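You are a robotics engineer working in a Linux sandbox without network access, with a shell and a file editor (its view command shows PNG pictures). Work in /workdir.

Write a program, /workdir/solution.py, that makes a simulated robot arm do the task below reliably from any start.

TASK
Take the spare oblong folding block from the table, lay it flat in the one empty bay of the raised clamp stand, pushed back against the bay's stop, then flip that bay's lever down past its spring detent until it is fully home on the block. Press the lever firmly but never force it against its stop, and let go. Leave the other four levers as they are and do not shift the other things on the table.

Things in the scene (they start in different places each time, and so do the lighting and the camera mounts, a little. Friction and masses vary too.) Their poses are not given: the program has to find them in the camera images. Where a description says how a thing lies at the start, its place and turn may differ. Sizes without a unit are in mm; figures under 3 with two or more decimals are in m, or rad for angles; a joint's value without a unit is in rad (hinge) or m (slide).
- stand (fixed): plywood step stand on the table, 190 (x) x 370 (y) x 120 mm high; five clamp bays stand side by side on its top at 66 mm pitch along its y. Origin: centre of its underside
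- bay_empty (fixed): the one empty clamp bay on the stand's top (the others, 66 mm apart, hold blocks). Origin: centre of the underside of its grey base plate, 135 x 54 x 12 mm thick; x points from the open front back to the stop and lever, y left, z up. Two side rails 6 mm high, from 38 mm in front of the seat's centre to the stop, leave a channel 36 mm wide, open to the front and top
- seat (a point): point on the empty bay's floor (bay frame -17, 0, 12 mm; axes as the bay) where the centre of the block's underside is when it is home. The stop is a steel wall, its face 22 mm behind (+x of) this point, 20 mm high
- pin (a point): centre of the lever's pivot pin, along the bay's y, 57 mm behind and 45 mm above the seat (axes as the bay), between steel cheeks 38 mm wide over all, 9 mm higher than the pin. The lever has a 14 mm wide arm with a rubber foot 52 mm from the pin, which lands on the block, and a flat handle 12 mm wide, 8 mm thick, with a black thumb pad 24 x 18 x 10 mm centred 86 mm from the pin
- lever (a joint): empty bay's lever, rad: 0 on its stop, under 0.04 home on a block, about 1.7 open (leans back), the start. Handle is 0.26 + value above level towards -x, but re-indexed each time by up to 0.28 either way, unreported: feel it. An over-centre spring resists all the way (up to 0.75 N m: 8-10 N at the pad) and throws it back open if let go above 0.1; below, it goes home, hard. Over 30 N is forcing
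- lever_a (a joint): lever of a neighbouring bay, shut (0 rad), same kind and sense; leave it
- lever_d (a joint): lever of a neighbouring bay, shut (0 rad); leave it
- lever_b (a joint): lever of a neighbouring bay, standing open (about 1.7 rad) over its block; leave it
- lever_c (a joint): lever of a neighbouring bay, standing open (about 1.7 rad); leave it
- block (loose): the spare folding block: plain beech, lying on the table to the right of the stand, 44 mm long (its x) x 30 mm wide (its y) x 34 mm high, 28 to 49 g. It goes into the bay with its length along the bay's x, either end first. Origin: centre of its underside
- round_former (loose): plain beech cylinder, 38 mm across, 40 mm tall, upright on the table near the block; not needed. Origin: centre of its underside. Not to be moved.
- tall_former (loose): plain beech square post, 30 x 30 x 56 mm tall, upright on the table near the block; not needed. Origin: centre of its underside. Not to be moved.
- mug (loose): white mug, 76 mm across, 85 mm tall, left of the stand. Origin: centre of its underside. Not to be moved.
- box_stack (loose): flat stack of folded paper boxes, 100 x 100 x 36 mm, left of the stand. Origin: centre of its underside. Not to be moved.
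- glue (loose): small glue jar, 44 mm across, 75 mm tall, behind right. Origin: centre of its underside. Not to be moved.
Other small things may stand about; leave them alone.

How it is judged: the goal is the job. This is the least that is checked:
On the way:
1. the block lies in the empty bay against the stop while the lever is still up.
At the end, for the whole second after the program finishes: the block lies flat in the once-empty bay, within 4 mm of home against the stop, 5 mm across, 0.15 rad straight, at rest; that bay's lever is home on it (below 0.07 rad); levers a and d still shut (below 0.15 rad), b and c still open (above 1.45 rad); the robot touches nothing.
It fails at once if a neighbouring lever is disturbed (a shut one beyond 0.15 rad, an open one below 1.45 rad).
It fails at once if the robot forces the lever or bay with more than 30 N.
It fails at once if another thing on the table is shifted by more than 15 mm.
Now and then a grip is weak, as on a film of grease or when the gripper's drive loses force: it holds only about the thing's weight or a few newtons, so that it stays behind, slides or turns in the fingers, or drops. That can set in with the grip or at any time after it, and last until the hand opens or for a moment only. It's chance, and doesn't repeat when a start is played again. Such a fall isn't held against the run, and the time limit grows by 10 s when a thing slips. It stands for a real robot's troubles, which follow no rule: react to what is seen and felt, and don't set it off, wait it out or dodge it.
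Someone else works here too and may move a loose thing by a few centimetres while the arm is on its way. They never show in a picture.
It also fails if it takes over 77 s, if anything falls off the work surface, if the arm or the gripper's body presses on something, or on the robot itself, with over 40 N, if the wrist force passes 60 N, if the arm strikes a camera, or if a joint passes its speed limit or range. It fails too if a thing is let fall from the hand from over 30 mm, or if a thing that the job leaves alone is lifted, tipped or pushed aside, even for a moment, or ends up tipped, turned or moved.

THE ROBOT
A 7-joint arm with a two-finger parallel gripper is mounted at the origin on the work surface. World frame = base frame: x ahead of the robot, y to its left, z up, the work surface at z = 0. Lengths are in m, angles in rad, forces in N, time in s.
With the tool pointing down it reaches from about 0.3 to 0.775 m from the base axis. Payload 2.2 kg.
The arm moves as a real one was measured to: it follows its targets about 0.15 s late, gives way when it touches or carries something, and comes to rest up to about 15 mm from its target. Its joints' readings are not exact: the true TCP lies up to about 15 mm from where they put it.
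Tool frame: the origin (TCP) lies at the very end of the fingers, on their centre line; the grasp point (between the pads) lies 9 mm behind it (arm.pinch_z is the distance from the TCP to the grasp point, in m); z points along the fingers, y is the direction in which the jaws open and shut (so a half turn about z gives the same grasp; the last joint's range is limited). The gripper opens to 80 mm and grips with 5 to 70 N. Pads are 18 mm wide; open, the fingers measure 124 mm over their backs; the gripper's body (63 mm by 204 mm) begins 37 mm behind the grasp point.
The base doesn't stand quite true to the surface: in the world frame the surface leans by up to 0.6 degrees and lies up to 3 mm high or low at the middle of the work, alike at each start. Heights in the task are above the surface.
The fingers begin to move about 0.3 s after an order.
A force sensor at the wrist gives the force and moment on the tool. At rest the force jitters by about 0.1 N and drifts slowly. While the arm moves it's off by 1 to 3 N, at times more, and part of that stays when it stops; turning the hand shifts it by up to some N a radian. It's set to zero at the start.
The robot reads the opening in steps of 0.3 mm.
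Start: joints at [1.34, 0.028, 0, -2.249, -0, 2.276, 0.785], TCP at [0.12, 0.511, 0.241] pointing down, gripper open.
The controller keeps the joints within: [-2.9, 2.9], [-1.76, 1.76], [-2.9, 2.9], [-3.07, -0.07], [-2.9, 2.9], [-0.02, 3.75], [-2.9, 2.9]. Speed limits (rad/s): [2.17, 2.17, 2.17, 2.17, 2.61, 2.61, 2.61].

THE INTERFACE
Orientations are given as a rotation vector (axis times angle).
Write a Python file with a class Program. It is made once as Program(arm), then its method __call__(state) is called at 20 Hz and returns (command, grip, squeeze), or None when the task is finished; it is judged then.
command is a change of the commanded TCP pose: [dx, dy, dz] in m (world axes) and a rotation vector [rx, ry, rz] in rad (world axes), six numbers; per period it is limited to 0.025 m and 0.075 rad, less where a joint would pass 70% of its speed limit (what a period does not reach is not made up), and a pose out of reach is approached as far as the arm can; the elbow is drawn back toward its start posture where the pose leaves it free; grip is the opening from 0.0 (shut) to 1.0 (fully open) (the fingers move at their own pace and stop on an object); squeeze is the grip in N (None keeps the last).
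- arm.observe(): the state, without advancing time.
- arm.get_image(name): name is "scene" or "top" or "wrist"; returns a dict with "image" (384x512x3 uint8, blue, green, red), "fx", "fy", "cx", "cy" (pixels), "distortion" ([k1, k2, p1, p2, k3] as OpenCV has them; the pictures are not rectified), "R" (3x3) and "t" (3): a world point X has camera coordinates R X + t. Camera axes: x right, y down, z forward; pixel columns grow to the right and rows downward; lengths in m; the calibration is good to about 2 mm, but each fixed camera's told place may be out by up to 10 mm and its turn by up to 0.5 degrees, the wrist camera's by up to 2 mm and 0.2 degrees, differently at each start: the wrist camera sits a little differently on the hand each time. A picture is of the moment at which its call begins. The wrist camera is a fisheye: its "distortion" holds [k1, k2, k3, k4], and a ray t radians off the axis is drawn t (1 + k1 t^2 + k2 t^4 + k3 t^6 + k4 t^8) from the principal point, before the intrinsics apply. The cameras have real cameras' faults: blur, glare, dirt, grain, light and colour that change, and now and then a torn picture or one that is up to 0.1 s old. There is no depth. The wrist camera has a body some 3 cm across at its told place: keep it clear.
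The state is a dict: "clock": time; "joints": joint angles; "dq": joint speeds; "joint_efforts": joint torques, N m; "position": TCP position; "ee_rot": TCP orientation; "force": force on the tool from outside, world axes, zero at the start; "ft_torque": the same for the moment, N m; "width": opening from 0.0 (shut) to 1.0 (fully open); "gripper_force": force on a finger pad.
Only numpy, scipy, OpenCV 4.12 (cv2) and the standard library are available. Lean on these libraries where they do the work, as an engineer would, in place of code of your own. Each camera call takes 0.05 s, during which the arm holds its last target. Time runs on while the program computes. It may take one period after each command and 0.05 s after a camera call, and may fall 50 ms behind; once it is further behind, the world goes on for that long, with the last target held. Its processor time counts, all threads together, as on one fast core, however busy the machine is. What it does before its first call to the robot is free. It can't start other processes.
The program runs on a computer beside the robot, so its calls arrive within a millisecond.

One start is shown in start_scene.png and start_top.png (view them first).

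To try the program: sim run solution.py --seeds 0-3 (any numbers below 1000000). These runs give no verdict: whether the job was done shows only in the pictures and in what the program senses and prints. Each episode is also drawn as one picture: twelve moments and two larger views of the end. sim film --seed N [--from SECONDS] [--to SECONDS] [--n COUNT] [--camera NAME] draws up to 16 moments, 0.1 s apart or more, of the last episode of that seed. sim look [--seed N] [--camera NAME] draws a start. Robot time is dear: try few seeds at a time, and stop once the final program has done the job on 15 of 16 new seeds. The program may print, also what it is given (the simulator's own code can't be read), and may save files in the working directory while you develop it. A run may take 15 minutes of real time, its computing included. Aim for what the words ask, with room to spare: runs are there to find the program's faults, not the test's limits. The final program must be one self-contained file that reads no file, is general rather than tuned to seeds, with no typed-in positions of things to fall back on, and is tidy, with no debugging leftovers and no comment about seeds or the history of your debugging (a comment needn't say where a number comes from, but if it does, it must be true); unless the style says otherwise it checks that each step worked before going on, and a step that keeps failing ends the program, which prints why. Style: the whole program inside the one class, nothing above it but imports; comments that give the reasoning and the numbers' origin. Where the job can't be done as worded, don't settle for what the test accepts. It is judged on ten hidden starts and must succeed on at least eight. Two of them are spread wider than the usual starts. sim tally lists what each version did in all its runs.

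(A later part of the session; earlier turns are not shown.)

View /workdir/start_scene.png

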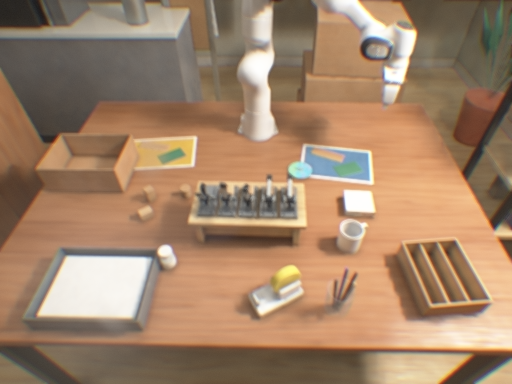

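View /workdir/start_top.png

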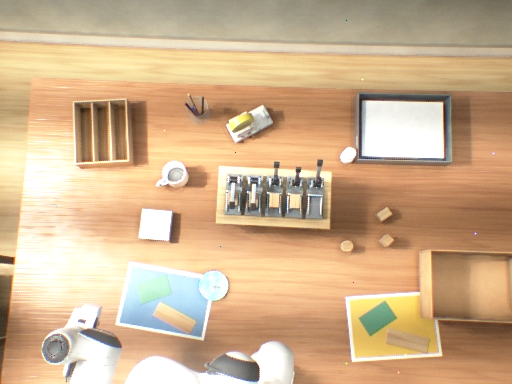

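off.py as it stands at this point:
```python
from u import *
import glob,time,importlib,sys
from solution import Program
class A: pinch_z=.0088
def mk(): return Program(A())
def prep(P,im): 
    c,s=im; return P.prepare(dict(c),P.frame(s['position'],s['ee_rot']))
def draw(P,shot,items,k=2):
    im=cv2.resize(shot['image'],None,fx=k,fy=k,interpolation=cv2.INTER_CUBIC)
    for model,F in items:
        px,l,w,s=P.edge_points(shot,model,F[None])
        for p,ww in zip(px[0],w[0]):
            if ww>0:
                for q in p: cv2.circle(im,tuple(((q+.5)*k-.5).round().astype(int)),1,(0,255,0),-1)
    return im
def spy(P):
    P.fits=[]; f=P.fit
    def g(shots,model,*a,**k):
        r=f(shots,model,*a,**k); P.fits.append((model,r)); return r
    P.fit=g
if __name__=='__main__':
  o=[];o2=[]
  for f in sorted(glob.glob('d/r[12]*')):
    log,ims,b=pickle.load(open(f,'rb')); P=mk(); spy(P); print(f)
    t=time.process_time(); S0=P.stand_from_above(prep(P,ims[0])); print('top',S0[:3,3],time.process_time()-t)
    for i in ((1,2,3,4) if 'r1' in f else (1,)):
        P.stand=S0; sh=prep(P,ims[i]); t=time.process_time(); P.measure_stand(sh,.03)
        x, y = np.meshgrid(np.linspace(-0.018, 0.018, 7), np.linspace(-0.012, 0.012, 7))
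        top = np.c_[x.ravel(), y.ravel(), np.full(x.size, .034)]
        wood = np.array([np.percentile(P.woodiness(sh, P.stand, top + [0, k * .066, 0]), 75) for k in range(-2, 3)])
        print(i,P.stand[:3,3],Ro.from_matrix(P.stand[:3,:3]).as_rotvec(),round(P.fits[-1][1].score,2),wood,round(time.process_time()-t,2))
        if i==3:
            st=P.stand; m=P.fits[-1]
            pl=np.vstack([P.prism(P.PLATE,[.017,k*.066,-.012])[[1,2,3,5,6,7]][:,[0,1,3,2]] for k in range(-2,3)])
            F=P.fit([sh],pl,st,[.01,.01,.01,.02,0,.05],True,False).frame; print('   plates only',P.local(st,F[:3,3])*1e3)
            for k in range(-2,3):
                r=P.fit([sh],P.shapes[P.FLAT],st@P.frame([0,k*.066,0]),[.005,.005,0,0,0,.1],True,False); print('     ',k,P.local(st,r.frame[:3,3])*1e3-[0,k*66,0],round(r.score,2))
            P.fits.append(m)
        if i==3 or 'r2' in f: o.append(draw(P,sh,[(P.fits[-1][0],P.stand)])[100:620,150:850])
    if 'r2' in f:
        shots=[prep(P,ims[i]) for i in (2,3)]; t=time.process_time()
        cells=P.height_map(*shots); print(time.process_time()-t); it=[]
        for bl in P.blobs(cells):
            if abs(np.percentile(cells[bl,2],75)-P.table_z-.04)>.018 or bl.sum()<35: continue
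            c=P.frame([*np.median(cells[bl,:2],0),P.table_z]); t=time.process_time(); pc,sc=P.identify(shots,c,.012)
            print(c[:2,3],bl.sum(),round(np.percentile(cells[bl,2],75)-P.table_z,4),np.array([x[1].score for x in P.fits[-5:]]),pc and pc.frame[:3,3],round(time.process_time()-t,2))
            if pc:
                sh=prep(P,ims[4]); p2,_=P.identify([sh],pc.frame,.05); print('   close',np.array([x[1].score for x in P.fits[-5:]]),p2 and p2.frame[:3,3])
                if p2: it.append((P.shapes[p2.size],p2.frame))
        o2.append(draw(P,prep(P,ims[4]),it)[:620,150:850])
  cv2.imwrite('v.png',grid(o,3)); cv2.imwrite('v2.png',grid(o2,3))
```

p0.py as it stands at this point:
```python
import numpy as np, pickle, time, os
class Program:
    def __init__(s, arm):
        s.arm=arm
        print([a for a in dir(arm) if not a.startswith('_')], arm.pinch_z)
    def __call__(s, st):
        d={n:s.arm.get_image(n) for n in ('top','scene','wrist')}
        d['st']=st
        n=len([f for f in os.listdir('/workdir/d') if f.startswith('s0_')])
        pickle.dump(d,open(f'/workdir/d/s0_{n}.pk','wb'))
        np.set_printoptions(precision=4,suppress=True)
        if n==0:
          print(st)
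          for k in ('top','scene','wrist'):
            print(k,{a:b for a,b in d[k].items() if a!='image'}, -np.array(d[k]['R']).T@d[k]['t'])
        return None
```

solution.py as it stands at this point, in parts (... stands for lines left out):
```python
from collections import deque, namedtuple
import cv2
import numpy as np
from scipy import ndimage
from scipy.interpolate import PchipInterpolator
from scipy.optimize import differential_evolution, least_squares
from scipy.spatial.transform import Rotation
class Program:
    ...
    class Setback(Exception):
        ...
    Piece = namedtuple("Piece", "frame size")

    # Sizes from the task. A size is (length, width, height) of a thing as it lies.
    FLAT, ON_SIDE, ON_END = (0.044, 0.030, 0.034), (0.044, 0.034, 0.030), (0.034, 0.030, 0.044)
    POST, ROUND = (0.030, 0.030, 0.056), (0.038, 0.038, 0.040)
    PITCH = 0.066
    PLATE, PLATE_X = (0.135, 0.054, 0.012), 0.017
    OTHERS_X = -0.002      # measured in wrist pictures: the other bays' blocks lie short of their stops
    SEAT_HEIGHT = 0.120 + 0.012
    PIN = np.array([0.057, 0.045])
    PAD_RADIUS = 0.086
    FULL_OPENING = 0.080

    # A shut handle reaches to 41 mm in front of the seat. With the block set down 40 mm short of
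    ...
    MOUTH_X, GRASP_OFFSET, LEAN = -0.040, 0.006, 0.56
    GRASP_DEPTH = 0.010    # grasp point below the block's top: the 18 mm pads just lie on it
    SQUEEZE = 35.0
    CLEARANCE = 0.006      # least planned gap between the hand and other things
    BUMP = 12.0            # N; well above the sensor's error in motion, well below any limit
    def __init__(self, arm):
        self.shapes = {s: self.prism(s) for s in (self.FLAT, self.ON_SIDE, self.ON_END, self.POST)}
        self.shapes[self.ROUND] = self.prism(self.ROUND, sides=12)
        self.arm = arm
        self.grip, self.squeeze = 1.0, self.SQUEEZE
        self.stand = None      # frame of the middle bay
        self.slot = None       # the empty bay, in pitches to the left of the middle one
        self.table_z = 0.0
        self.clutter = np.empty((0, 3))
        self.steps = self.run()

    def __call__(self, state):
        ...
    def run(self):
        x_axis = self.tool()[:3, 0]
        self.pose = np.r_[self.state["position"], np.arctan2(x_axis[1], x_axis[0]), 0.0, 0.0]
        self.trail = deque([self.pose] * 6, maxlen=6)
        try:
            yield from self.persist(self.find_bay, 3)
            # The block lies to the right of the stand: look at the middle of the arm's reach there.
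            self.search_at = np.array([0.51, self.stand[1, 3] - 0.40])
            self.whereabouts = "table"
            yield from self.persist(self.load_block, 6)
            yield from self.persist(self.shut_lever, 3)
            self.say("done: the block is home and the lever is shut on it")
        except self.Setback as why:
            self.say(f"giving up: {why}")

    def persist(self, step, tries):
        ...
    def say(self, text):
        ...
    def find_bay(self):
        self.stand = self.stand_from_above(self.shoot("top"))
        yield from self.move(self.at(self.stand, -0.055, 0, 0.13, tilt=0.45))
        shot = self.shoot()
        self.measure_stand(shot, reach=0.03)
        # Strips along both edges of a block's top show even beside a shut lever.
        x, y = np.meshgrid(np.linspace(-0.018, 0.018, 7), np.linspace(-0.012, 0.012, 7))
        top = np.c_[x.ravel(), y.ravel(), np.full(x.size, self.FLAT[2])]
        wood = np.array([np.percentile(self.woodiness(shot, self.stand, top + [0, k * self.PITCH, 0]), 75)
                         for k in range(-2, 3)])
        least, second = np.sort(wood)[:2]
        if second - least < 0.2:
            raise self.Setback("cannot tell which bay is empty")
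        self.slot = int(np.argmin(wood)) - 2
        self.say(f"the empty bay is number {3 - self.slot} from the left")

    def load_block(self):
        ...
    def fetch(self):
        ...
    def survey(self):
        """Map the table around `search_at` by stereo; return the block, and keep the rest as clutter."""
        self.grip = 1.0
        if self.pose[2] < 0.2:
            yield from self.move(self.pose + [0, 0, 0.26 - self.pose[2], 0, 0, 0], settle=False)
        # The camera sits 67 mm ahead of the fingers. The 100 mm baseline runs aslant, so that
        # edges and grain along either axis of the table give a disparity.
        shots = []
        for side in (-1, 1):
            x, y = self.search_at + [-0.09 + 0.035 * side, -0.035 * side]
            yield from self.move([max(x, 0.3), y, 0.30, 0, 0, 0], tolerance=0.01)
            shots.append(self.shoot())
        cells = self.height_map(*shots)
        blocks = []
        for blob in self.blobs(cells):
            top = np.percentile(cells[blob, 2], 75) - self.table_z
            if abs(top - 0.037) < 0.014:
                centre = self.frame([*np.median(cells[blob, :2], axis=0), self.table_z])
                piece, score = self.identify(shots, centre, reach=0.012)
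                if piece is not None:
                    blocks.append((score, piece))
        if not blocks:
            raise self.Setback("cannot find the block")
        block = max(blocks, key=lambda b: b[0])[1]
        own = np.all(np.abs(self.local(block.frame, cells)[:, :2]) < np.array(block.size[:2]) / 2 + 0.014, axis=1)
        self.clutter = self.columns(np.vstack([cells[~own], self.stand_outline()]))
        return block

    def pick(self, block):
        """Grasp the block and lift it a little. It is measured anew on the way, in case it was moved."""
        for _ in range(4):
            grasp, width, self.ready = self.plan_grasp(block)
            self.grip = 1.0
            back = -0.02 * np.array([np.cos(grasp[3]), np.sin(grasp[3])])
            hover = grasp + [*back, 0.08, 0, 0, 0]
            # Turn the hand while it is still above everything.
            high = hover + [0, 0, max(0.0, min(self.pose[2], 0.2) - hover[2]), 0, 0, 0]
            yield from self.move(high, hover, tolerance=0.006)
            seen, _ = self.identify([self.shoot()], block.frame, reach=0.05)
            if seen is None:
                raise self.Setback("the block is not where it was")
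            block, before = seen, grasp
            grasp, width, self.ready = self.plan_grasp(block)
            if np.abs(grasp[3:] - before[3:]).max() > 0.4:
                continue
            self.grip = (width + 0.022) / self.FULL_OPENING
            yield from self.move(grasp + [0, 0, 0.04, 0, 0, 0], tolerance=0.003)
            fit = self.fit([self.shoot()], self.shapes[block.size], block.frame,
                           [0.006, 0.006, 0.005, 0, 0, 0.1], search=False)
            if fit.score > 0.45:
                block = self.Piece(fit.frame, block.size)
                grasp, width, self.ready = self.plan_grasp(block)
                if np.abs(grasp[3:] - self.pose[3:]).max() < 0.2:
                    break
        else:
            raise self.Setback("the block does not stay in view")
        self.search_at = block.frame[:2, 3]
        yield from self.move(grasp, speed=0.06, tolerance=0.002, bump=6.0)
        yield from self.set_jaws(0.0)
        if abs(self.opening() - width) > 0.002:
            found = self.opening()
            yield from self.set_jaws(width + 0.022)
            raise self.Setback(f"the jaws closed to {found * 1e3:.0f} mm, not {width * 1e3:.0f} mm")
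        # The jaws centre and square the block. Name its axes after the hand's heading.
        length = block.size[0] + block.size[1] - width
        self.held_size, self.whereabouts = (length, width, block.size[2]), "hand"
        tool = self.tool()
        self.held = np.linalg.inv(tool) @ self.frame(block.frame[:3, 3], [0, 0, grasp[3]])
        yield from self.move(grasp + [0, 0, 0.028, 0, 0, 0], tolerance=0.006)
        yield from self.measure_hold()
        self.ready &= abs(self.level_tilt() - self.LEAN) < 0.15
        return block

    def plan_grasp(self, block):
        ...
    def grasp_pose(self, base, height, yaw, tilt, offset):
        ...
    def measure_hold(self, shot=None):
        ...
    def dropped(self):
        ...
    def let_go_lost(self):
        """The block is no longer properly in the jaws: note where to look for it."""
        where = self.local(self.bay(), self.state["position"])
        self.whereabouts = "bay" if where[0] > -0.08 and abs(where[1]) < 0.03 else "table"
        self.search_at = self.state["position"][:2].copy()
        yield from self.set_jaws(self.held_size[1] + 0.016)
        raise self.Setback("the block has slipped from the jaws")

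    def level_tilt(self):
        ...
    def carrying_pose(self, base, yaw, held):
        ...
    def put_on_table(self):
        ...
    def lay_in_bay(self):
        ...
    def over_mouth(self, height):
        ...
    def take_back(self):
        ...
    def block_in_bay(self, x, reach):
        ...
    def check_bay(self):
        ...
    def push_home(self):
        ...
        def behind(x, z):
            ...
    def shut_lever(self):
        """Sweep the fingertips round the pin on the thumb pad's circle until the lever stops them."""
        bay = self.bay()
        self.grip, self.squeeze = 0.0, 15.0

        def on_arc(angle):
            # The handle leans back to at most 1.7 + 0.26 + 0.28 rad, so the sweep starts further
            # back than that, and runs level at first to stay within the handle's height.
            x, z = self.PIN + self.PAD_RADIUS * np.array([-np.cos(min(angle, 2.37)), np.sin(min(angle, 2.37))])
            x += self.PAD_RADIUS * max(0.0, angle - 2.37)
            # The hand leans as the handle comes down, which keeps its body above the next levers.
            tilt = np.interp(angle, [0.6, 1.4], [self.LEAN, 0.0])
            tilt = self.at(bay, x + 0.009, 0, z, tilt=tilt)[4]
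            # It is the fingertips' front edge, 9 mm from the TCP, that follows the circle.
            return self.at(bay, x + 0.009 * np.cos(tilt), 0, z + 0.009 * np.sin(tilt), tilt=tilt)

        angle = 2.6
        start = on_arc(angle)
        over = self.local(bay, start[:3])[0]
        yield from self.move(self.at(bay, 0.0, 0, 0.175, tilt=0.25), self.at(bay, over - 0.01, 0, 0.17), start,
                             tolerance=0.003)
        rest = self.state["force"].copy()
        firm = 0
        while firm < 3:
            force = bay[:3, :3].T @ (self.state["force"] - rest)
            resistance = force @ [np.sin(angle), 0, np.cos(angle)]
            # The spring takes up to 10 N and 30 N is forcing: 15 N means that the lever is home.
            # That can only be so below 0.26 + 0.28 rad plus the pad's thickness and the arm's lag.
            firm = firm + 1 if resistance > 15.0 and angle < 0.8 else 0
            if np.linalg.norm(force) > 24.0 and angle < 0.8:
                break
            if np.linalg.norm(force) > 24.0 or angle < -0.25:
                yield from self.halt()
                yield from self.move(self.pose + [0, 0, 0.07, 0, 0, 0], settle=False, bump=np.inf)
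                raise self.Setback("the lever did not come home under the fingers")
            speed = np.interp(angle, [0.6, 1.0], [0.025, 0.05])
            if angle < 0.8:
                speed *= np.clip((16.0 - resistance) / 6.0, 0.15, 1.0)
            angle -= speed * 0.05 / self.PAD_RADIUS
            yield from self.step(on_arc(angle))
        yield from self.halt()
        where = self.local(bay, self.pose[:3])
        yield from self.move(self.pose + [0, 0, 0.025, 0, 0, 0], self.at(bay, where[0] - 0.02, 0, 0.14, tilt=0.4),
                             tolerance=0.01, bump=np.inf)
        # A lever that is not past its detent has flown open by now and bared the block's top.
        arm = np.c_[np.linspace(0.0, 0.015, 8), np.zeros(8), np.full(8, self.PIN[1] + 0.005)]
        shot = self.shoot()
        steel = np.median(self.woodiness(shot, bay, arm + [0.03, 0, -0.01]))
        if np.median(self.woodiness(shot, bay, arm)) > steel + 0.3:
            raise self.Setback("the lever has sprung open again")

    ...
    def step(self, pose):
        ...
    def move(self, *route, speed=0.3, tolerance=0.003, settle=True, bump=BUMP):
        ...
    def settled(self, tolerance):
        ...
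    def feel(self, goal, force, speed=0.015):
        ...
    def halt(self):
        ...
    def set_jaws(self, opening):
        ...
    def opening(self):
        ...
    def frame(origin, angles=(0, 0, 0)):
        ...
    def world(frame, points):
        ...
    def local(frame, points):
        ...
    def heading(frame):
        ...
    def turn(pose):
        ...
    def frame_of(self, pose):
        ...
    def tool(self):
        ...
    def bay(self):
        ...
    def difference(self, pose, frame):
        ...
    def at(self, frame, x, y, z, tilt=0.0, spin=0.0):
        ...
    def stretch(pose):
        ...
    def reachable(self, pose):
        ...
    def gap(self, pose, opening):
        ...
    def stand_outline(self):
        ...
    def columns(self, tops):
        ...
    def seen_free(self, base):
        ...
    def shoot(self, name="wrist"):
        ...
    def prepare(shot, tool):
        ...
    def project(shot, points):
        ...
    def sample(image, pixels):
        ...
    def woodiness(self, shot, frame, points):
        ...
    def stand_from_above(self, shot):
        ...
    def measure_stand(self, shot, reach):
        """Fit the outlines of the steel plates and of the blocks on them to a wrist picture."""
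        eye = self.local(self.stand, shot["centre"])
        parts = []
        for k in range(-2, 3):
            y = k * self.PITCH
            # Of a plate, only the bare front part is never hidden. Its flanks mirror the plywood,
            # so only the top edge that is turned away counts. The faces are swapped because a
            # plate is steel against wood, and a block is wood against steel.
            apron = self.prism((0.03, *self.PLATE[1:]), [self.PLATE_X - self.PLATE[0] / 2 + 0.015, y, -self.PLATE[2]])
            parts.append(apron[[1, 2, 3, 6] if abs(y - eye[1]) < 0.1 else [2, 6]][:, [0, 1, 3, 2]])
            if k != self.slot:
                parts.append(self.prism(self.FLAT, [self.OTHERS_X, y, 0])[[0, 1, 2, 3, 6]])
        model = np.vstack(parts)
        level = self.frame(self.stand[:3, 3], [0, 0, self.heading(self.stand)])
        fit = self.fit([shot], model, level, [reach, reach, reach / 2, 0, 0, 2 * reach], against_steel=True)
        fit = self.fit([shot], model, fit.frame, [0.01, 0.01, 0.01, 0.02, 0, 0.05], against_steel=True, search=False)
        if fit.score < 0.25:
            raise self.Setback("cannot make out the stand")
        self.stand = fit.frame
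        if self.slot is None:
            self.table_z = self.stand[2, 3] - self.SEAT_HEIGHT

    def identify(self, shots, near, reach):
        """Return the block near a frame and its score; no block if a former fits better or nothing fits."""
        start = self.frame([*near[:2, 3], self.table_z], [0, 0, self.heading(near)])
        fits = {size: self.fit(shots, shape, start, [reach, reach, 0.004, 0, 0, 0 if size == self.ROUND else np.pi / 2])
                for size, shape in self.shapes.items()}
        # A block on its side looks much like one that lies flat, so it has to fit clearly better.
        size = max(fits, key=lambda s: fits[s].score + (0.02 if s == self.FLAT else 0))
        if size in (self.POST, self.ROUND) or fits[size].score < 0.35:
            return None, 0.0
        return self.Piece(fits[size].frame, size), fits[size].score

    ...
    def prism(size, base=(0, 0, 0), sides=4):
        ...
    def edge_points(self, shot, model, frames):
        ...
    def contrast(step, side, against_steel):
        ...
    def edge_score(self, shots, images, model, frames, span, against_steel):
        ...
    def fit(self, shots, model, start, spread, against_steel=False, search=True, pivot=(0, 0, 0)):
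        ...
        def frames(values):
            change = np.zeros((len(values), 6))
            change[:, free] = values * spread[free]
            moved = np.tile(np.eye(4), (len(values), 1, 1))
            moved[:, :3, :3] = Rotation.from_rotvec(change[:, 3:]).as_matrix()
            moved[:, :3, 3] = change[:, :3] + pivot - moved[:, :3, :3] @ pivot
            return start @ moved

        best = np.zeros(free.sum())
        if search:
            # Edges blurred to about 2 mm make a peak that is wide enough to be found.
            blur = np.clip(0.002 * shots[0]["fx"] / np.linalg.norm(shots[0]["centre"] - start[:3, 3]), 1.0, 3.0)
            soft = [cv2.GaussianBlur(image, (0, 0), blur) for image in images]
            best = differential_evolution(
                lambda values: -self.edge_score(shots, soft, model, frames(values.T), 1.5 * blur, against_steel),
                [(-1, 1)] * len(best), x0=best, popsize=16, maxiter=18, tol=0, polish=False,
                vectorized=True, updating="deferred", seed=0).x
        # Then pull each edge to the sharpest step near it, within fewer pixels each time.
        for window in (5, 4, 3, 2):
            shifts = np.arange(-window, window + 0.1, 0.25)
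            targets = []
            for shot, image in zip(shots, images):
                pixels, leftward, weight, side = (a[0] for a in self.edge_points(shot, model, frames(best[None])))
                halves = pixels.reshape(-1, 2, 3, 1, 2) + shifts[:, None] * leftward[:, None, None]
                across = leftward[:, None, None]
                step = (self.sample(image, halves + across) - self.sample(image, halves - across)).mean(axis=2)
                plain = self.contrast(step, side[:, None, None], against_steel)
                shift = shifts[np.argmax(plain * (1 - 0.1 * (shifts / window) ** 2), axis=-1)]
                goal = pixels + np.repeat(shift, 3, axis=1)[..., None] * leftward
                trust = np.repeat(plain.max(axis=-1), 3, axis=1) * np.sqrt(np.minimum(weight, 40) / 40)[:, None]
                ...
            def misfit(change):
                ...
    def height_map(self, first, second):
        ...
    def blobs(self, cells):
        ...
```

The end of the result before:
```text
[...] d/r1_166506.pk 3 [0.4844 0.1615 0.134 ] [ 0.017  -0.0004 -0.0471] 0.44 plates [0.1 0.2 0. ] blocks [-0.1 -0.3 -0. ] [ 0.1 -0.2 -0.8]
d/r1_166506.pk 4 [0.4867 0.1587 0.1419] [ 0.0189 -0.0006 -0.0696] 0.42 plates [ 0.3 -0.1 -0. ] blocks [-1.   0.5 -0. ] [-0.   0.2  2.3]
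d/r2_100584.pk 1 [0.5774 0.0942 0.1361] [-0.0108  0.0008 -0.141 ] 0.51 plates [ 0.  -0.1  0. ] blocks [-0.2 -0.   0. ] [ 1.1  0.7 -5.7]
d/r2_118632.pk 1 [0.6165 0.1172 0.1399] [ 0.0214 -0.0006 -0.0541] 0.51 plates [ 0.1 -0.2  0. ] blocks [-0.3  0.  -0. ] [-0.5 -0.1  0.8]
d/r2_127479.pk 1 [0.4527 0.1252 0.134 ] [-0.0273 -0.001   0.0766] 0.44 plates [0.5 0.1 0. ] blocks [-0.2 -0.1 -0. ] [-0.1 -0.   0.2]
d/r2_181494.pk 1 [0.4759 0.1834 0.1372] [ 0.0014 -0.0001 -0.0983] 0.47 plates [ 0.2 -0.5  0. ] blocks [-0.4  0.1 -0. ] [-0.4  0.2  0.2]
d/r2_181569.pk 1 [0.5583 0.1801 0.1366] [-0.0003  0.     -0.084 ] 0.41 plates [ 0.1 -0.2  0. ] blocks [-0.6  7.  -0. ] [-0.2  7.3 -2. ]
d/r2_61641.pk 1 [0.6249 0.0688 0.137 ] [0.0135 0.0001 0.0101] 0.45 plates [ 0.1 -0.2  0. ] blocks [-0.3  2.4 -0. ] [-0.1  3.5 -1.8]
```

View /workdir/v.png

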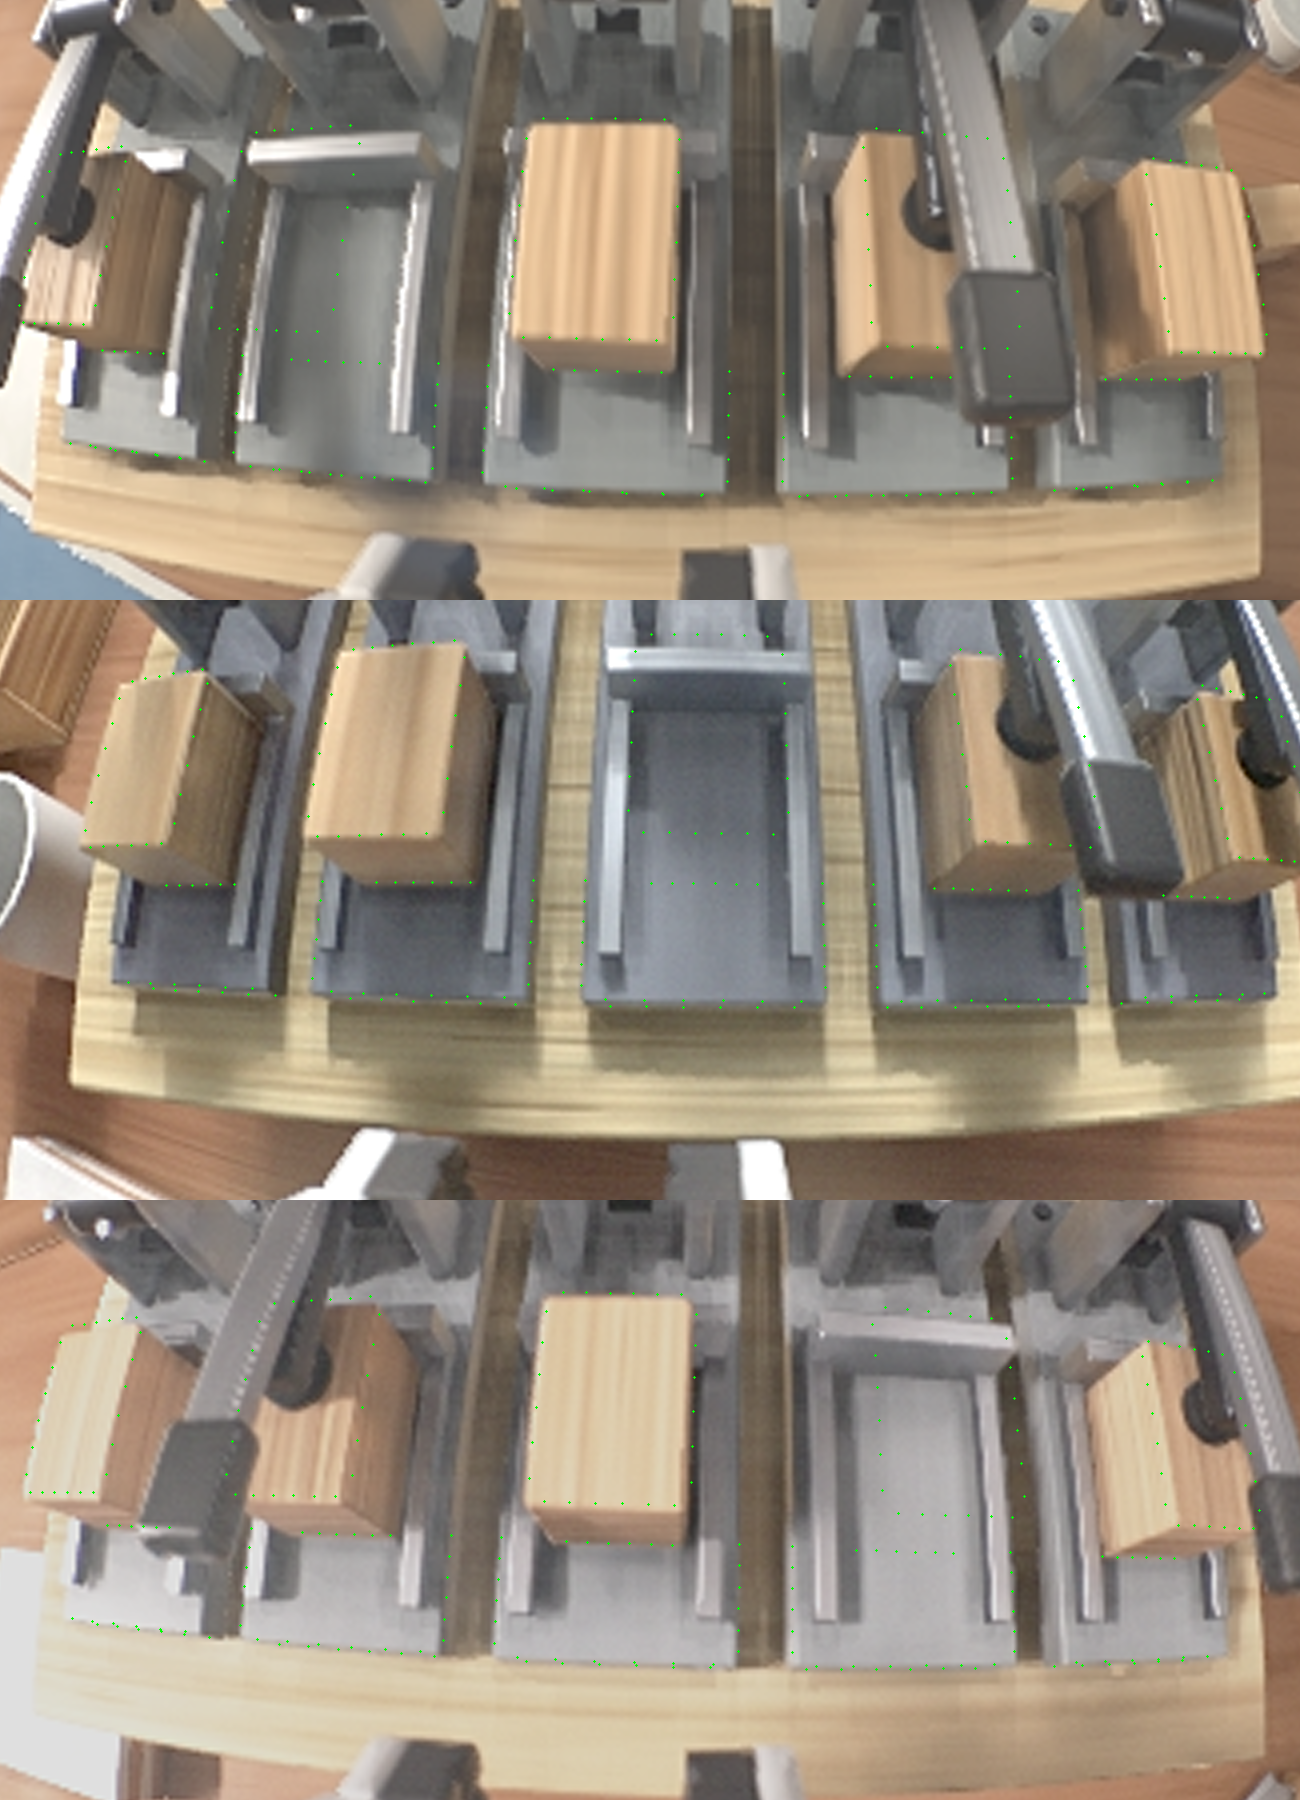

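```bash
cd /workdir; python3 - <<'E'
s=open('solution.py').read()
def rep(a,b):
    global s
    assert s.count(a)==1,a
    s=s.replace(a,b)
rep("OTHERS_X = -0.002      #","OTHERS_X = -0.0025     #")
rep('''                parts.append(self.prism(self.FLAT, [self.OTHERS_X, y, 0])[[0, 1, 2, 3, 6]])''',
'''                # Seen from aside, a block's long edges have plywood behind them.
                block = self.prism(self.FLAT, [self.OTHERS_X, y, 0])
                parts.append(block[[0, 1, 2, 3, 6] if abs(y - eye[1]) < 0.03 else [0, 2, 6]])''')
rep('''        level = self.frame(self.stand[:3, 3], [0, 0, self.heading(self.stand)])
        fit = self.fit([shot], model, level, [reach, reach, reach / 2, 0, 0, 2 * reach], against_steel=True)
        fit = self.fit([shot], model, fit.frame, [0.01, 0.01, 0.01, 0.02, 0, 0.05], against_steel=True, search=False)
''','''        fit = self.fit([shot], np.vstack(parts), self.stand, [reach, reach, 0.6 * reach, 0, 0, 2 * reach],
                       against_steel=True)
''')
rep("        model = np.vstack(parts)\n","")
rep("trust = np.repeat(plain.max(axis=-1), 3, axis=1) *","trust = np.repeat(1.5 * plain.max(axis=-1) ** 2, 3, axis=1) *")
rep('''            if abs(top - 0.037) < 0.014:
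                centre = self.frame([*np.median(cells[blob, :2], axis=0), self.table_z])
                piece, score = self.identify(shots, centre, reach=0.012)
''','''            centre = self.frame([*np.median(cells[blob, :2], axis=0), self.table_z])
            sizes = [size for size in self.lies if abs(top - size[2]) < 0.011]
            if sizes and np.median(self.woodiness(shots[0], np.eye(4), cells[blob])) > self.wood_from:
                piece, score = self.identify(shots, centre, 0.012, sizes)
''')
rep("self.identify([self.shoot()], block.frame, reach=0.05)","self.identify([self.shoot()], block.frame, 0.05, [block.size])")
rep("def identify(self, shots, near, reach):","def identify(self, shots, near, reach, sizes):")
rep('''        fits = {size: self.fit(shots, shape, start, [reach, reach, 0.004, 0, 0, 0 if size == self.ROUND else np.pi / 2])
                for size, shape in self.shapes.items()}
        # A block on its side looks much like one that lies flat, so it has to fit clearly better.
        size = max(fits, key=lambda s: fits[s].score + (0.02 if s == self.FLAT else 0))
''','''        fits = {size: self.fit(shots, self.shapes[size], start,
                               [reach, reach, 0.004, 0, 0, 0 if size == self.ROUND else np.pi / 2])
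                for size in (*sizes, self.POST, self.ROUND)}
        size = max(fits, key=lambda s: fits[s].score)
''')
rep("        self.slot = int(np.argmin(wood)) - 2\n","        self.slot = int(np.argmin(wood)) - 2\n        self.wood_from = (least + np.median(wood)) / 2\n")
rep("        self.table_z = 0.0\n","        self.table_z = 0.0\n        self.lies = [self.FLAT]    # the ways in which the block may be lying\n")
rep('''        self.search_at = self.state["position"][:2].copy()
''','''        self.search_at = self.state["position"][:2].copy()
        self.lies = [self.FLAT, self.ON_SIDE, self.ON_END]
''')
rep('''        steel = np.median(self.woodiness(shot, bay, arm + [0.03, 0, -0.01]))
        if np.median(self.woodiness(shot, bay, arm)) > steel + 0.3:''','''        if np.median(self.woodiness(shot, bay, arm)) > self.wood_from:''')
open('solution.py','w').write(s)
s=open('off.py').read()
s=s.replace("c,.012)","c,.012,[P.FLAT])").replace("pc.frame,.05)","pc.frame,.05,[P.FLAT])").replace("fits[-5:]","fits[-3:]")
open('off.py','w').write(s)
E
cat > dev.py <<'E'
import sys; sys.path.insert(0,'/workdir')
import numpy as np, pickle, time, os
import solution
np.set_printoptions(precision=4,suppress=True,linewidth=160)
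class Program(solution.Program):
    def __init__(s,arm):
        super().__init__(arm); s.f=None; s.buf=[]; s.n=0
    def rec(s,*a):
        s.buf.append(a)
        if s.f:
            for b in s.buf: pickle.dump(b,s.f)
            s.f.flush(); s.buf=[]
    def __call__(s,st):
        r=super().__call__(st)
        s.rec('st',st,s.pose,s.grip)
        return r
    def stand_from_above(s,shot):
        F=super().stand_from_above(shot)
        if not s.f:
            n='L%d_%d'%(round(F[0,3]*1e3),round(F[1,3]*1e3)); print('log',n); s.f=open('/workdir/d/'+n+'.pk','wb')
        return F
    def shoot(s,name='wrist'):
        sh=super().shoot(name); s.n+=1; sh['n']=s.n
        s.rec('shot',s.n,s.state['clock'],{k:v for k,v in sh.items() if k not in('beech','redness')}); return sh
    def fit(s,shots,model,*a,**k):
        r=super().fit(shots,model,*a,**k); s.rec('fit',shots[0]['n'],model,r.frame,r.score,sys._getframe(1).f_code.co_name); return r
    def plan_grasp(s,b):
        r=super().plan_grasp(b); s.say(f'plan {b.size} {b.frame[:3,3]} {r[0][3:]} gap {s.gap(r[0],r[1]+.022):.3f} {r[2]}'); return r
    def measure_hold(s,shot=None):
        h=s.held
        yield from super().measure_hold(shot); s.say(f'held d {(s.held-h)[:3,3]*1e3} tilt {s.level_tilt():.3f} w {s.opening():.4f}')
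    def feel(s,*a,**k):
        r=yield from super().feel(*a,**k); s.say(f'feel {r} tcp {s.local(s.bay(),s.state["position"])*1e3} blk {s.local(s.bay(),(s.tool()@s.held)[:3,3])*1e3}'); return r
    def block_in_bay(s,*a):
        r=super().block_in_bay(*a); s.say(f'in bay {r[0]:.2f} {r[1]*1e3} {r[2]:.3f}'); s.rec('bay',s.bay()); return r
E
cat > show.py <<'E'
from off import *
def load(n):
    L=[];f=open(f'd/{n}.pk','rb')
    while True:
        try:L.append(pickle.load(f))
        except Exception: return L
if __name__=='__main__':
    L=load(sys.argv[1]); P=mk(); o=[]
    for r in L:
        if r[0]=='shot' and r[1]>1:
            fits=[x for x in L if x[0]=='fit' and x[1]==r[1]]
            print(r[1],round(r[2],1),[(x[5][:9],round(float(x[4]),2)) for x in fits])
            fits=[x for x in fits if not(x[5]=='identify' and (len(x[2])>12 or x[2][0,0,2]>.05))]
            im=draw(P,r[3],[(x[2],x[3]) for x in fits],1.5)[:480,60:700].copy(); cv2.putText(im,'%.1f'%r[2],(5,25),0,.8,(0,255,255),2); o.append(im)
    cv2.imwrite('v.png',grid(o,3 if len(o)<13 else 4))
    if len(sys.argv)>2:
        B=[x[1] for x in L if x[0]=='bay']; B=B[-1] if B else np.eye(4)
        for x in [x for x in L if x[0]=='st' and float(sys.argv[2])<x[1]['clock']<float(sys.argv[3])][::int(sys.argv[4])]:
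            st=x[1]; print('%.2f'%st['clock'],(P.local(B,x[2][:3])*1e3).round(1),(P.local(B,st['position'])*1e3).round(1),x[2][3:].round(2),(st['force']@B[:3,:3]).round(1),'%.1f %.1f'%(st['width']*80,st['gripper_force']),st['joints'][[3,5,6]].round(2))
E
OMP_NUM_THREADS=1 python3 off.py | grep -v top; sim run dev.py --seeds 0-1
```

```text
d/r1_127479.pk
1 [0.4541 0.1212 0.1389] [0.     0.     0.0726] 0.57 [0.5257 0.4197 0.5189 0.0667 0.374 ] 0.1
2 [0.4531 0.1258 0.1352] [0.     0.     0.0785] 0.5 [0.5279 0.484  0.5157 0.07   0.3535] 0.11
3 [0.4527 0.1247 0.135 ] [0.     0.     0.0784] 0.53 [0.5276 0.4633 0.5187 0.1264 0.3129] 0.11
   plates only [-0.072   0.0739 -0.0177]
      -2 [-2.5078  0.2184  0.    ] 0.26
      -1 [-2.6023  1.1755  0.    ] 0.35
      0 [-2.3814 -0.305   0.    ] 0.62
      1 [-0.3658 -1.2434  0.    ] 0.1
      2 [-2.1577  1.2903  0.    ] 0.49
4 [0.4559 0.1206 0.1394] [0.    0.    0.063] 0.55 [0.5227 0.4411 0.4643 0.0169 0.1518] 0.1
d/r1_142638.pk
1 [0.6354 0.116  0.1335] [0.     0.     0.1146] 0.52 [ 0.4762  0.3731 -0.0989  0.4286  0.4123] 0.1
2 [0.633  0.1206 0.1358] [0.     0.     0.1202] 0.5 [ 0.5228  0.4212 -0.106   0.4453  0.4199] 0.11
3 [0.6341 0.1206 0.1341] [0.     0.     0.1208] 0.5 [ 0.5212  0.4136 -0.096   0.441   0.4146] 0.11
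   plates only [-0.1627 -0.0274  2.5194]
      -2 [-3.0804 -2.346   0.    ] 0.44
      -1 [-3.1657 -1.1028  0.    ] 0.43
      0 [-0.0036 -0.0029  0.    ] 0.01
      1 [-2.7885  0.6027  0.    ] 0.48
      2 [-2.5499  2.6023  0.    ] 0.39
4 [0.633  0.1134 0.1372] [0.     0.     0.1029] 0.51 [ 0.5046  0.4452 -0.1076  0.4596  0.435 ] 0.11
d/r1_166506.pk
1 [0.4858 0.1599 0.1369] [ 0.      0.     -0.0535] 0.55 [0.4409 0.0161 0.3849 0.4321 0.3224] 0.11
2 [0.4838 0.1633 0.1361] [ 0.      0.     -0.0488] 0.5 [0.4729 0.033  0.3391 0.4054 0.2299] 0.11
3 [0.4844 0.1618 0.1352] [ 0.      0.     -0.0488] 0.51 [0.4676 0.0279 0.3492 0.4055 0.2375] 0.11
   plates only [-0.0205 -0.0489  1.7222]
      -2 [-2.5769 -0.3554  0.    ] 0.46
      -1 [ 0.0087 -1.8588  0.    ] 0.13
      0 [-2.4074 -0.8849  0.    ] 0.57
      1 [-3.0092  0.78    0.    ] 0.42
      2 [-1.8326  4.7991  0.    ] 0.27
4 [0.4861 0.1587 0.1404] [ 0.      0.     -0.0611] 0.51 [0.4496 0.0236 0.3232 0.2521 0.2242] 0.11
d/r2_100584.pk
1 [0.5775 0.0939 0.1365] [ 0.      0.     -0.1421] 0.61 [ 0.4862 -0.0229  0.4527  0.5137  0.3754] 0.12
0.16478750099999973
[ 0.4    -0.2725] 46 0.04 [0.4859 0.5334 0.6152] None 0.38
[ 0.46  -0.375] 55 0.0559 [0.5699 0.6749 0.5831] None 0.36
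[ 0.53 -0.41] 76 0.0347 [0.6698 0.5095 0.5194] [ 0.5323 -0.4032  0.0043] 0.4
   close [0.6447 0.4521 0.488 ] [ 0.5406 -0.3998  0.002 ]
d/r2_118632.pk
1 [0.6166 0.117  0.1393] [ 0.      0.     -0.0538] 0.57 [ 0.4104  0.3834  0.3329 -0.0251  0.3412] 0.1
0.16866123600000016
[ 0.455 -0.415] 52 0.0567 [0.5663 0.6204 0.5378] None 0.35
[ 0.465 -0.255] 65 0.0401 [0.5072 0.5712 0.6668] None 0.38
[ 0.61 -0.23] 47 0.0367 [0.6706 0.5646 0.5553] [ 0.611  -0.2279  0.0025] 0.38
   close [0.6333 0.4789 0.4997] [ 0.6177 -0.221   0.0027]
[ 0.765 -0.57 ] 49 0.0375 [0.3701 0.3227 0.3756] None 0.4
d/r2_127479.pk
1 [0.4531 0.1256 0.1355] [0.     0.     0.0777] 0.5 [0.5282 0.4825 0.5146 0.0594 0.3567] 0.1
0.1639008120000005
[ 0.48  -0.385] 58 0.0556 [0.5337 0.6771 0.5551] None 0.4
[ 0.55   -0.1725] 66 0.0341 [0.6191 0.5953 0.5155] [ 0.5489 -0.1717  0.0022] 0.38
   close [0.5396 0.376  0.3913] [ 0.5534 -0.1655  0.0031]
[ 0.57 -0.34] 60 0.0394 [0.5295 0.5698 0.7037] None 0.39
d/r2_181494.pk
1 [0.4761 0.1834 0.1371] [ 0.      0.     -0.0983] 0.57 [ 0.3118 -0.1842  0.3202  0.188   0.2349] 0.1
0.14532035000000043
[ 0.5   -0.385] 65 0.0397 [0.5759 0.5867 0.6765] None 0.36
[ 0.525 -0.27 ] 109 0.0346 [0.7802 0.6488 0.6062] [ 0.5284 -0.2715  0.0049] 0.35
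   close [0.6776 0.4774 0.503 ] [ 0.535  -0.2661  0.002 ]
[ 0.575 -0.355] 56 0.0557 [0.6406 0.6861 0.6118] None 0.35
d/r2_181569.pk
1 [0.5584 0.1799 0.1364] [ 0.      0.     -0.0836] 0.5 [0.4982 0.5197 0.0451 0.528  0.4242] 0.11
0.13417637399999904
[ 0.43  -0.275] 55 0.0551 [0.5084 0.6765 0.5916] None 0.38
[ 0.5  -0.41] 67 0.0393 [0.5472 0.5594 0.663 ] None 0.37
[ 0.595 -0.39 ] 67 0.0341 [0.7427 0.6376 0.5765] [ 0.5944 -0.3908  0.004 ] 0.37
   close [0.6973 0.4544 0.5228] [ 0.6027 -0.3852  0.0021]
d/r2_61641.pk
1 [0.6251 0.0688 0.1375] [0.     0.     0.0105] 0.54 [ 0.4775  0.4052 -0.0082  0.372   0.4626] 0.1
0.14277043100000064
[ 0.425 -0.315] 42 0.0554 [0.5436 0.6731 0.5461] None 0.39
[ 0.455 -0.185] 70 0.0407 [0.687  0.5272 0.5257] [ 0.4577 -0.1854  0.0052] 0.38
   close [0.7096 0.4819 0.471 ] [ 0.4608 -0.1788  0.003 ]
[ 0.485 -0.4  ] 51 0.0388 [0.5609 0.6127 0.7128] None 0.39
seed 0: stopped at 0.15 s: the program stopped with an error, or used up its computing time (0.15 s)
  peaks (forces smoothed over 0.04 s; joint_speed as a share of its limit): {'wrist_N': 0.05, 'joint_speed': 0.0}
  printed:
    Traceback (most recent call last):
      File "/workdir/dev.py", line 14, in __call__
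        r=super().__call__(st)
      File "/workdir/solution.py", line 66, in __call__
        command = next(self.steps, None)
      File "/workdir/solution.py", line 76, in run
        yield from self.persist(self.find_bay, 3)
      File "/workdir/solution.py", line 89, in persist
        return (yield from step())
                ^^^^^^^^^^^^^^^^^
      File "/workdir/solution.py", line 100, in find_bay
        yield from self.move(self.at(self.stand, -0.055, 0, 0.13, tilt=0.45))
      File "/workdir/solution.py", line 507, in move
        yield from self.step(path(t))
      File "/workdir/solution.py", line 477, in step
        if self.dropped():
           ~~~~~~~~~~~~^^
      File "/workdir/solution.py", line 262, in dropped
        return self.whereabouts == "hand" and self.opening() < self.held_size[1] - 0.004
               ^^^^^^^^^^^^^^^^
    AttributeError: 'Program' object has no attribute 'whereabouts'
    log L488_167
seed 1: stopped at 0.15 s: the program stopped with an error, or used up its computing time (0.15 s)
  peaks (forces smoothed over 0.04 s; joint_speed as a share of its limit): {'wrist_N': 0.05, 'joint_speed': 0.0}
  printed:
    Traceback (most recent call last):
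      File "/workdir/dev.py", line 14, in __call__
        r=super().__call__(st)
      File "/workdir/solution.py", line 66, in __call__
        command = next(self.steps, None)
      File "/workdir/solution.py", line 76, in run
        yield from self.persist(self.find_bay, 3)
      File "/workdir/solution.py", line 89, in persist
        return (yield from step())
                ^^^^^^^^^^^^^^^^^
      File "/workdir/solution.py", line 100, in find_bay
        yield from self.move(self.at(self.stand, -0.055, 0, 0.13, tilt=0.45))
      File "/workdir/solution.py", line 507, in move
        yield from self.step(path(t))
      File "/workdir/solution.py", line 477, in step
        if self.dropped():
           ~~~~~~~~~~~~^^
      File "/workdir/solution.py", line 262, in dropped
        return self.whereabouts == "hand" and self.opening() < self.held_size[1] - 0.004
               ^^^^^^^^^^^^^^^^
    AttributeError: 'Program' object has no attribute 'whereabouts'
    log L620_137
2 run
```

```bash
cd /workdir; cat > ed.py <<'E'
s=open('solution.py').read()
def rep(a,b):
    global s
    assert s.count(a)==1,(s.count(a),a)
    s=s.replace(a,b); open('solution.py','w').write(s)
E
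python3 - <<'E'
from ed import *
rep('''            self.whereabouts = "table"
            yield from self.persist(self.load''','''            yield from self.persist(self.load''')
rep("        self.lies = [self.FLAT]  ",'        self.whereabouts = "table"    # of the block: "table", "hand" or "bay"\n        self.lies = [self.FLAT]     ')
rep("sizes = [size for size in self.lies if","sizes = [size for size in (*self.lies, self.POST, self.ROUND) if")
rep("            if sizes and np.median","            if set(sizes) & set(self.lies) and np.median")
rep("for size in (*sizes, self.POST, self.ROUND)}","for size in sizes}")
rep("0.05, [block.size])","0.05, [block.size, self.POST, self.ROUND])")
E
sim run dev.py --seeds 0-1
```

```text
seed 0: ran (73.61 s, 3.26 s of it while the program computed)
  peaks (forces smoothed over 0.04 s; joint_speed as a share of its limit): {'wrist_N': 4.88, 'joint_speed': 0.75}
  printed:
    log L488_167
    [  4.3 s] the empty bay is number 4 from the left
    [ 11.0 s] plan (0.044, 0.03, 0.034) [ 0.4188 -0.4279  0.0042] [0.5208 0.     0.    ] gap 0.024 False
    [ 13.9 s] plan (0.044, 0.03, 0.034) [ 0.4238 -0.4257  0.0044] [0.4927 0.     0.    ] gap 0.027 False
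    [ 16.1 s] plan (0.044, 0.03, 0.034) [ 0.4238 -0.425   0.0037] [0.4723 0.     0.    ] gap 0.026 False
    [ 20.3 s] held d [ 0.3461  0.8493 -2.8916] tilt 0.040 w 0.0296
    [ 20.3 s] putting the block down to take a better hold
    [ 24.8 s] feel True tcp [ -92.5325 -478.2303 -122.4291] blk [ -92.0372 -478.1088 -133.2393]
    [ 26.4 s] plan (0.044, 0.03, 0.034) [ 0.3646 -0.3739  0.0035] [0.   0.56 0.  ] gap 0.030 True
    [ 28.1 s] plan (0.044, 0.03, 0.034) [ 0.3646 -0.3763  0.0034] [-0.0087  0.56    0.    ] gap 0.028 True
    [ 30.9 s] plan (0.044, 0.03, 0.034) [ 0.3652 -0.3768  0.0042] [0.0177 0.56   0.    ] gap 0.026 True
    [ 35.7 s] held d [-0.4678 -0.8001 -0.312 ] tilt 0.585 w 0.0296
    [ 40.7 s] held d [ 0.8244  0.6967 -0.332 ] tilt 0.563 w 0.0296
    [ 44.5 s] feel True tcp [-42.3249   0.1568  12.753 ] blk [-40.2157  -0.3149  -3.0943]
    [ 47.2 s] in bay 0.30 [-38.0417  -0.6779   2.139 ] -0.023
    [ 47.2 s] the block is not in the bay; trying again
    [ 51.6 s] cannot find the block; trying again
    [ 54.2 s] plan (0.044, 0.03, 0.034) [ 0.6983 -0.3403  0.0364] [0.3977 0.56   0.    ] gap 0.021 True
    [ 59.2 s] the block is not where it was; trying again
    [ 66.5 s] cannot find the block; trying again
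    [ 69.1 s] cannot find the block; trying again
    [ 72.0 s] giving up: cannot find the block
seed 1: stopped at 77.00 s: out of time (77.0 s, 1.95 s of it while the program computed)
  peaks (forces smoothed over 0.04 s; joint_speed as a share of its limit): {'wrist_N': 13.14, 'joint_speed': 0.73}
  printed:
    log L620_137
    [  4.7 s] the empty bay is number 3 from the left
    [ 11.5 s] plan (0.044, 0.03, 0.034) [ 0.4753 -0.2031  0.0026] [-0.3433  0.56    0.    ] gap 0.072 True
    [ 15.8 s] plan (0.044, 0.03, 0.034) [ 0.4792 -0.1913 -0.0043] [-0.3081  0.56    0.    ] gap 0.068 True
    [ 18.7 s] plan (0.044, 0.03, 0.034) [ 0.4782 -0.1919 -0.0044] [-0.3171  0.56    0.    ] gap 0.068 True
    [ 22.5 s] held d [-1.059  -1.4986  0.4593] tilt 0.578 w 0.0296
    [ 27.2 s] held d [-0.0477 -0.044  -0.0501] tilt 0.565 w 0.0296
    [ 30.9 s] feel True tcp [-41.5869  -2.3655  16.2122] blk [-40.1819  -0.0882  -1.6567]
    [ 34.3 s] in bay 0.50 [-40.2998  -0.4642   5.2143] -0.016
    [ 40.2 s] feel False tcp [-36.1191  -0.2713  12.0161] blk [-29.638   -8.7708  -2.5514]
    [ 40.9 s] feel True tcp [-34.3761  -0.5414  12.3508] blk [-27.988   -9.0307  -2.2636]
    [ 45.5 s] in bay 0.63 [-3.137  -2.3746  9.2633] 0.010
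    [ 45.5 s] the block is not home against the stop; trying again
    [ 47.1 s] in bay 0.61 [-3.3936 -3.412   4.2322] -0.003
    [ 51.9 s] feel False tcp [-40.9301   0.2913  13.9814] blk [-34.4069  -8.1407  -0.6066]
    [ 52.5 s] feel True tcp [-34.2227  -0.1777  16.0746] blk [-27.7226  -8.6344   1.4907]
    [ 53.5 s] the hand has met something; trying again
    [ 57.7 s] in bay 0.61 [-5.2704 -3.4652  1.7824] -0.020
    [ 62.6 s] feel False tcp [-42.997   -0.022   13.7842] blk [-36.5067  -8.4725  -0.8076]
    [ 63.2 s] feel True tcp [-34.4543  -0.1173  15.2174] blk [-28.0363  -8.5966   0.6102]
    [ 64.1 s] the hand has met something; trying again
    [ 68.3 s] in bay 0.60 [-6.1392 -2.7911  1.7373] -0.022
    [ 73.2 s] feel False tcp [-43.3301  -0.1736  14.0792] blk [-36.8458  -8.623   -0.516 ]
    [ 73.7 s] feel True tcp [-34.4659  -0.2594  14.872 ] blk [-28.0474  -8.7454   0.269 ]
    [ 74.7 s] the hand has met something; trying again
seed 0 drawn, picture: /workdir/pics/film_24_0.png
seed 1 drawn, picture: /workdir/pics/film_24_1.png
2 run
```

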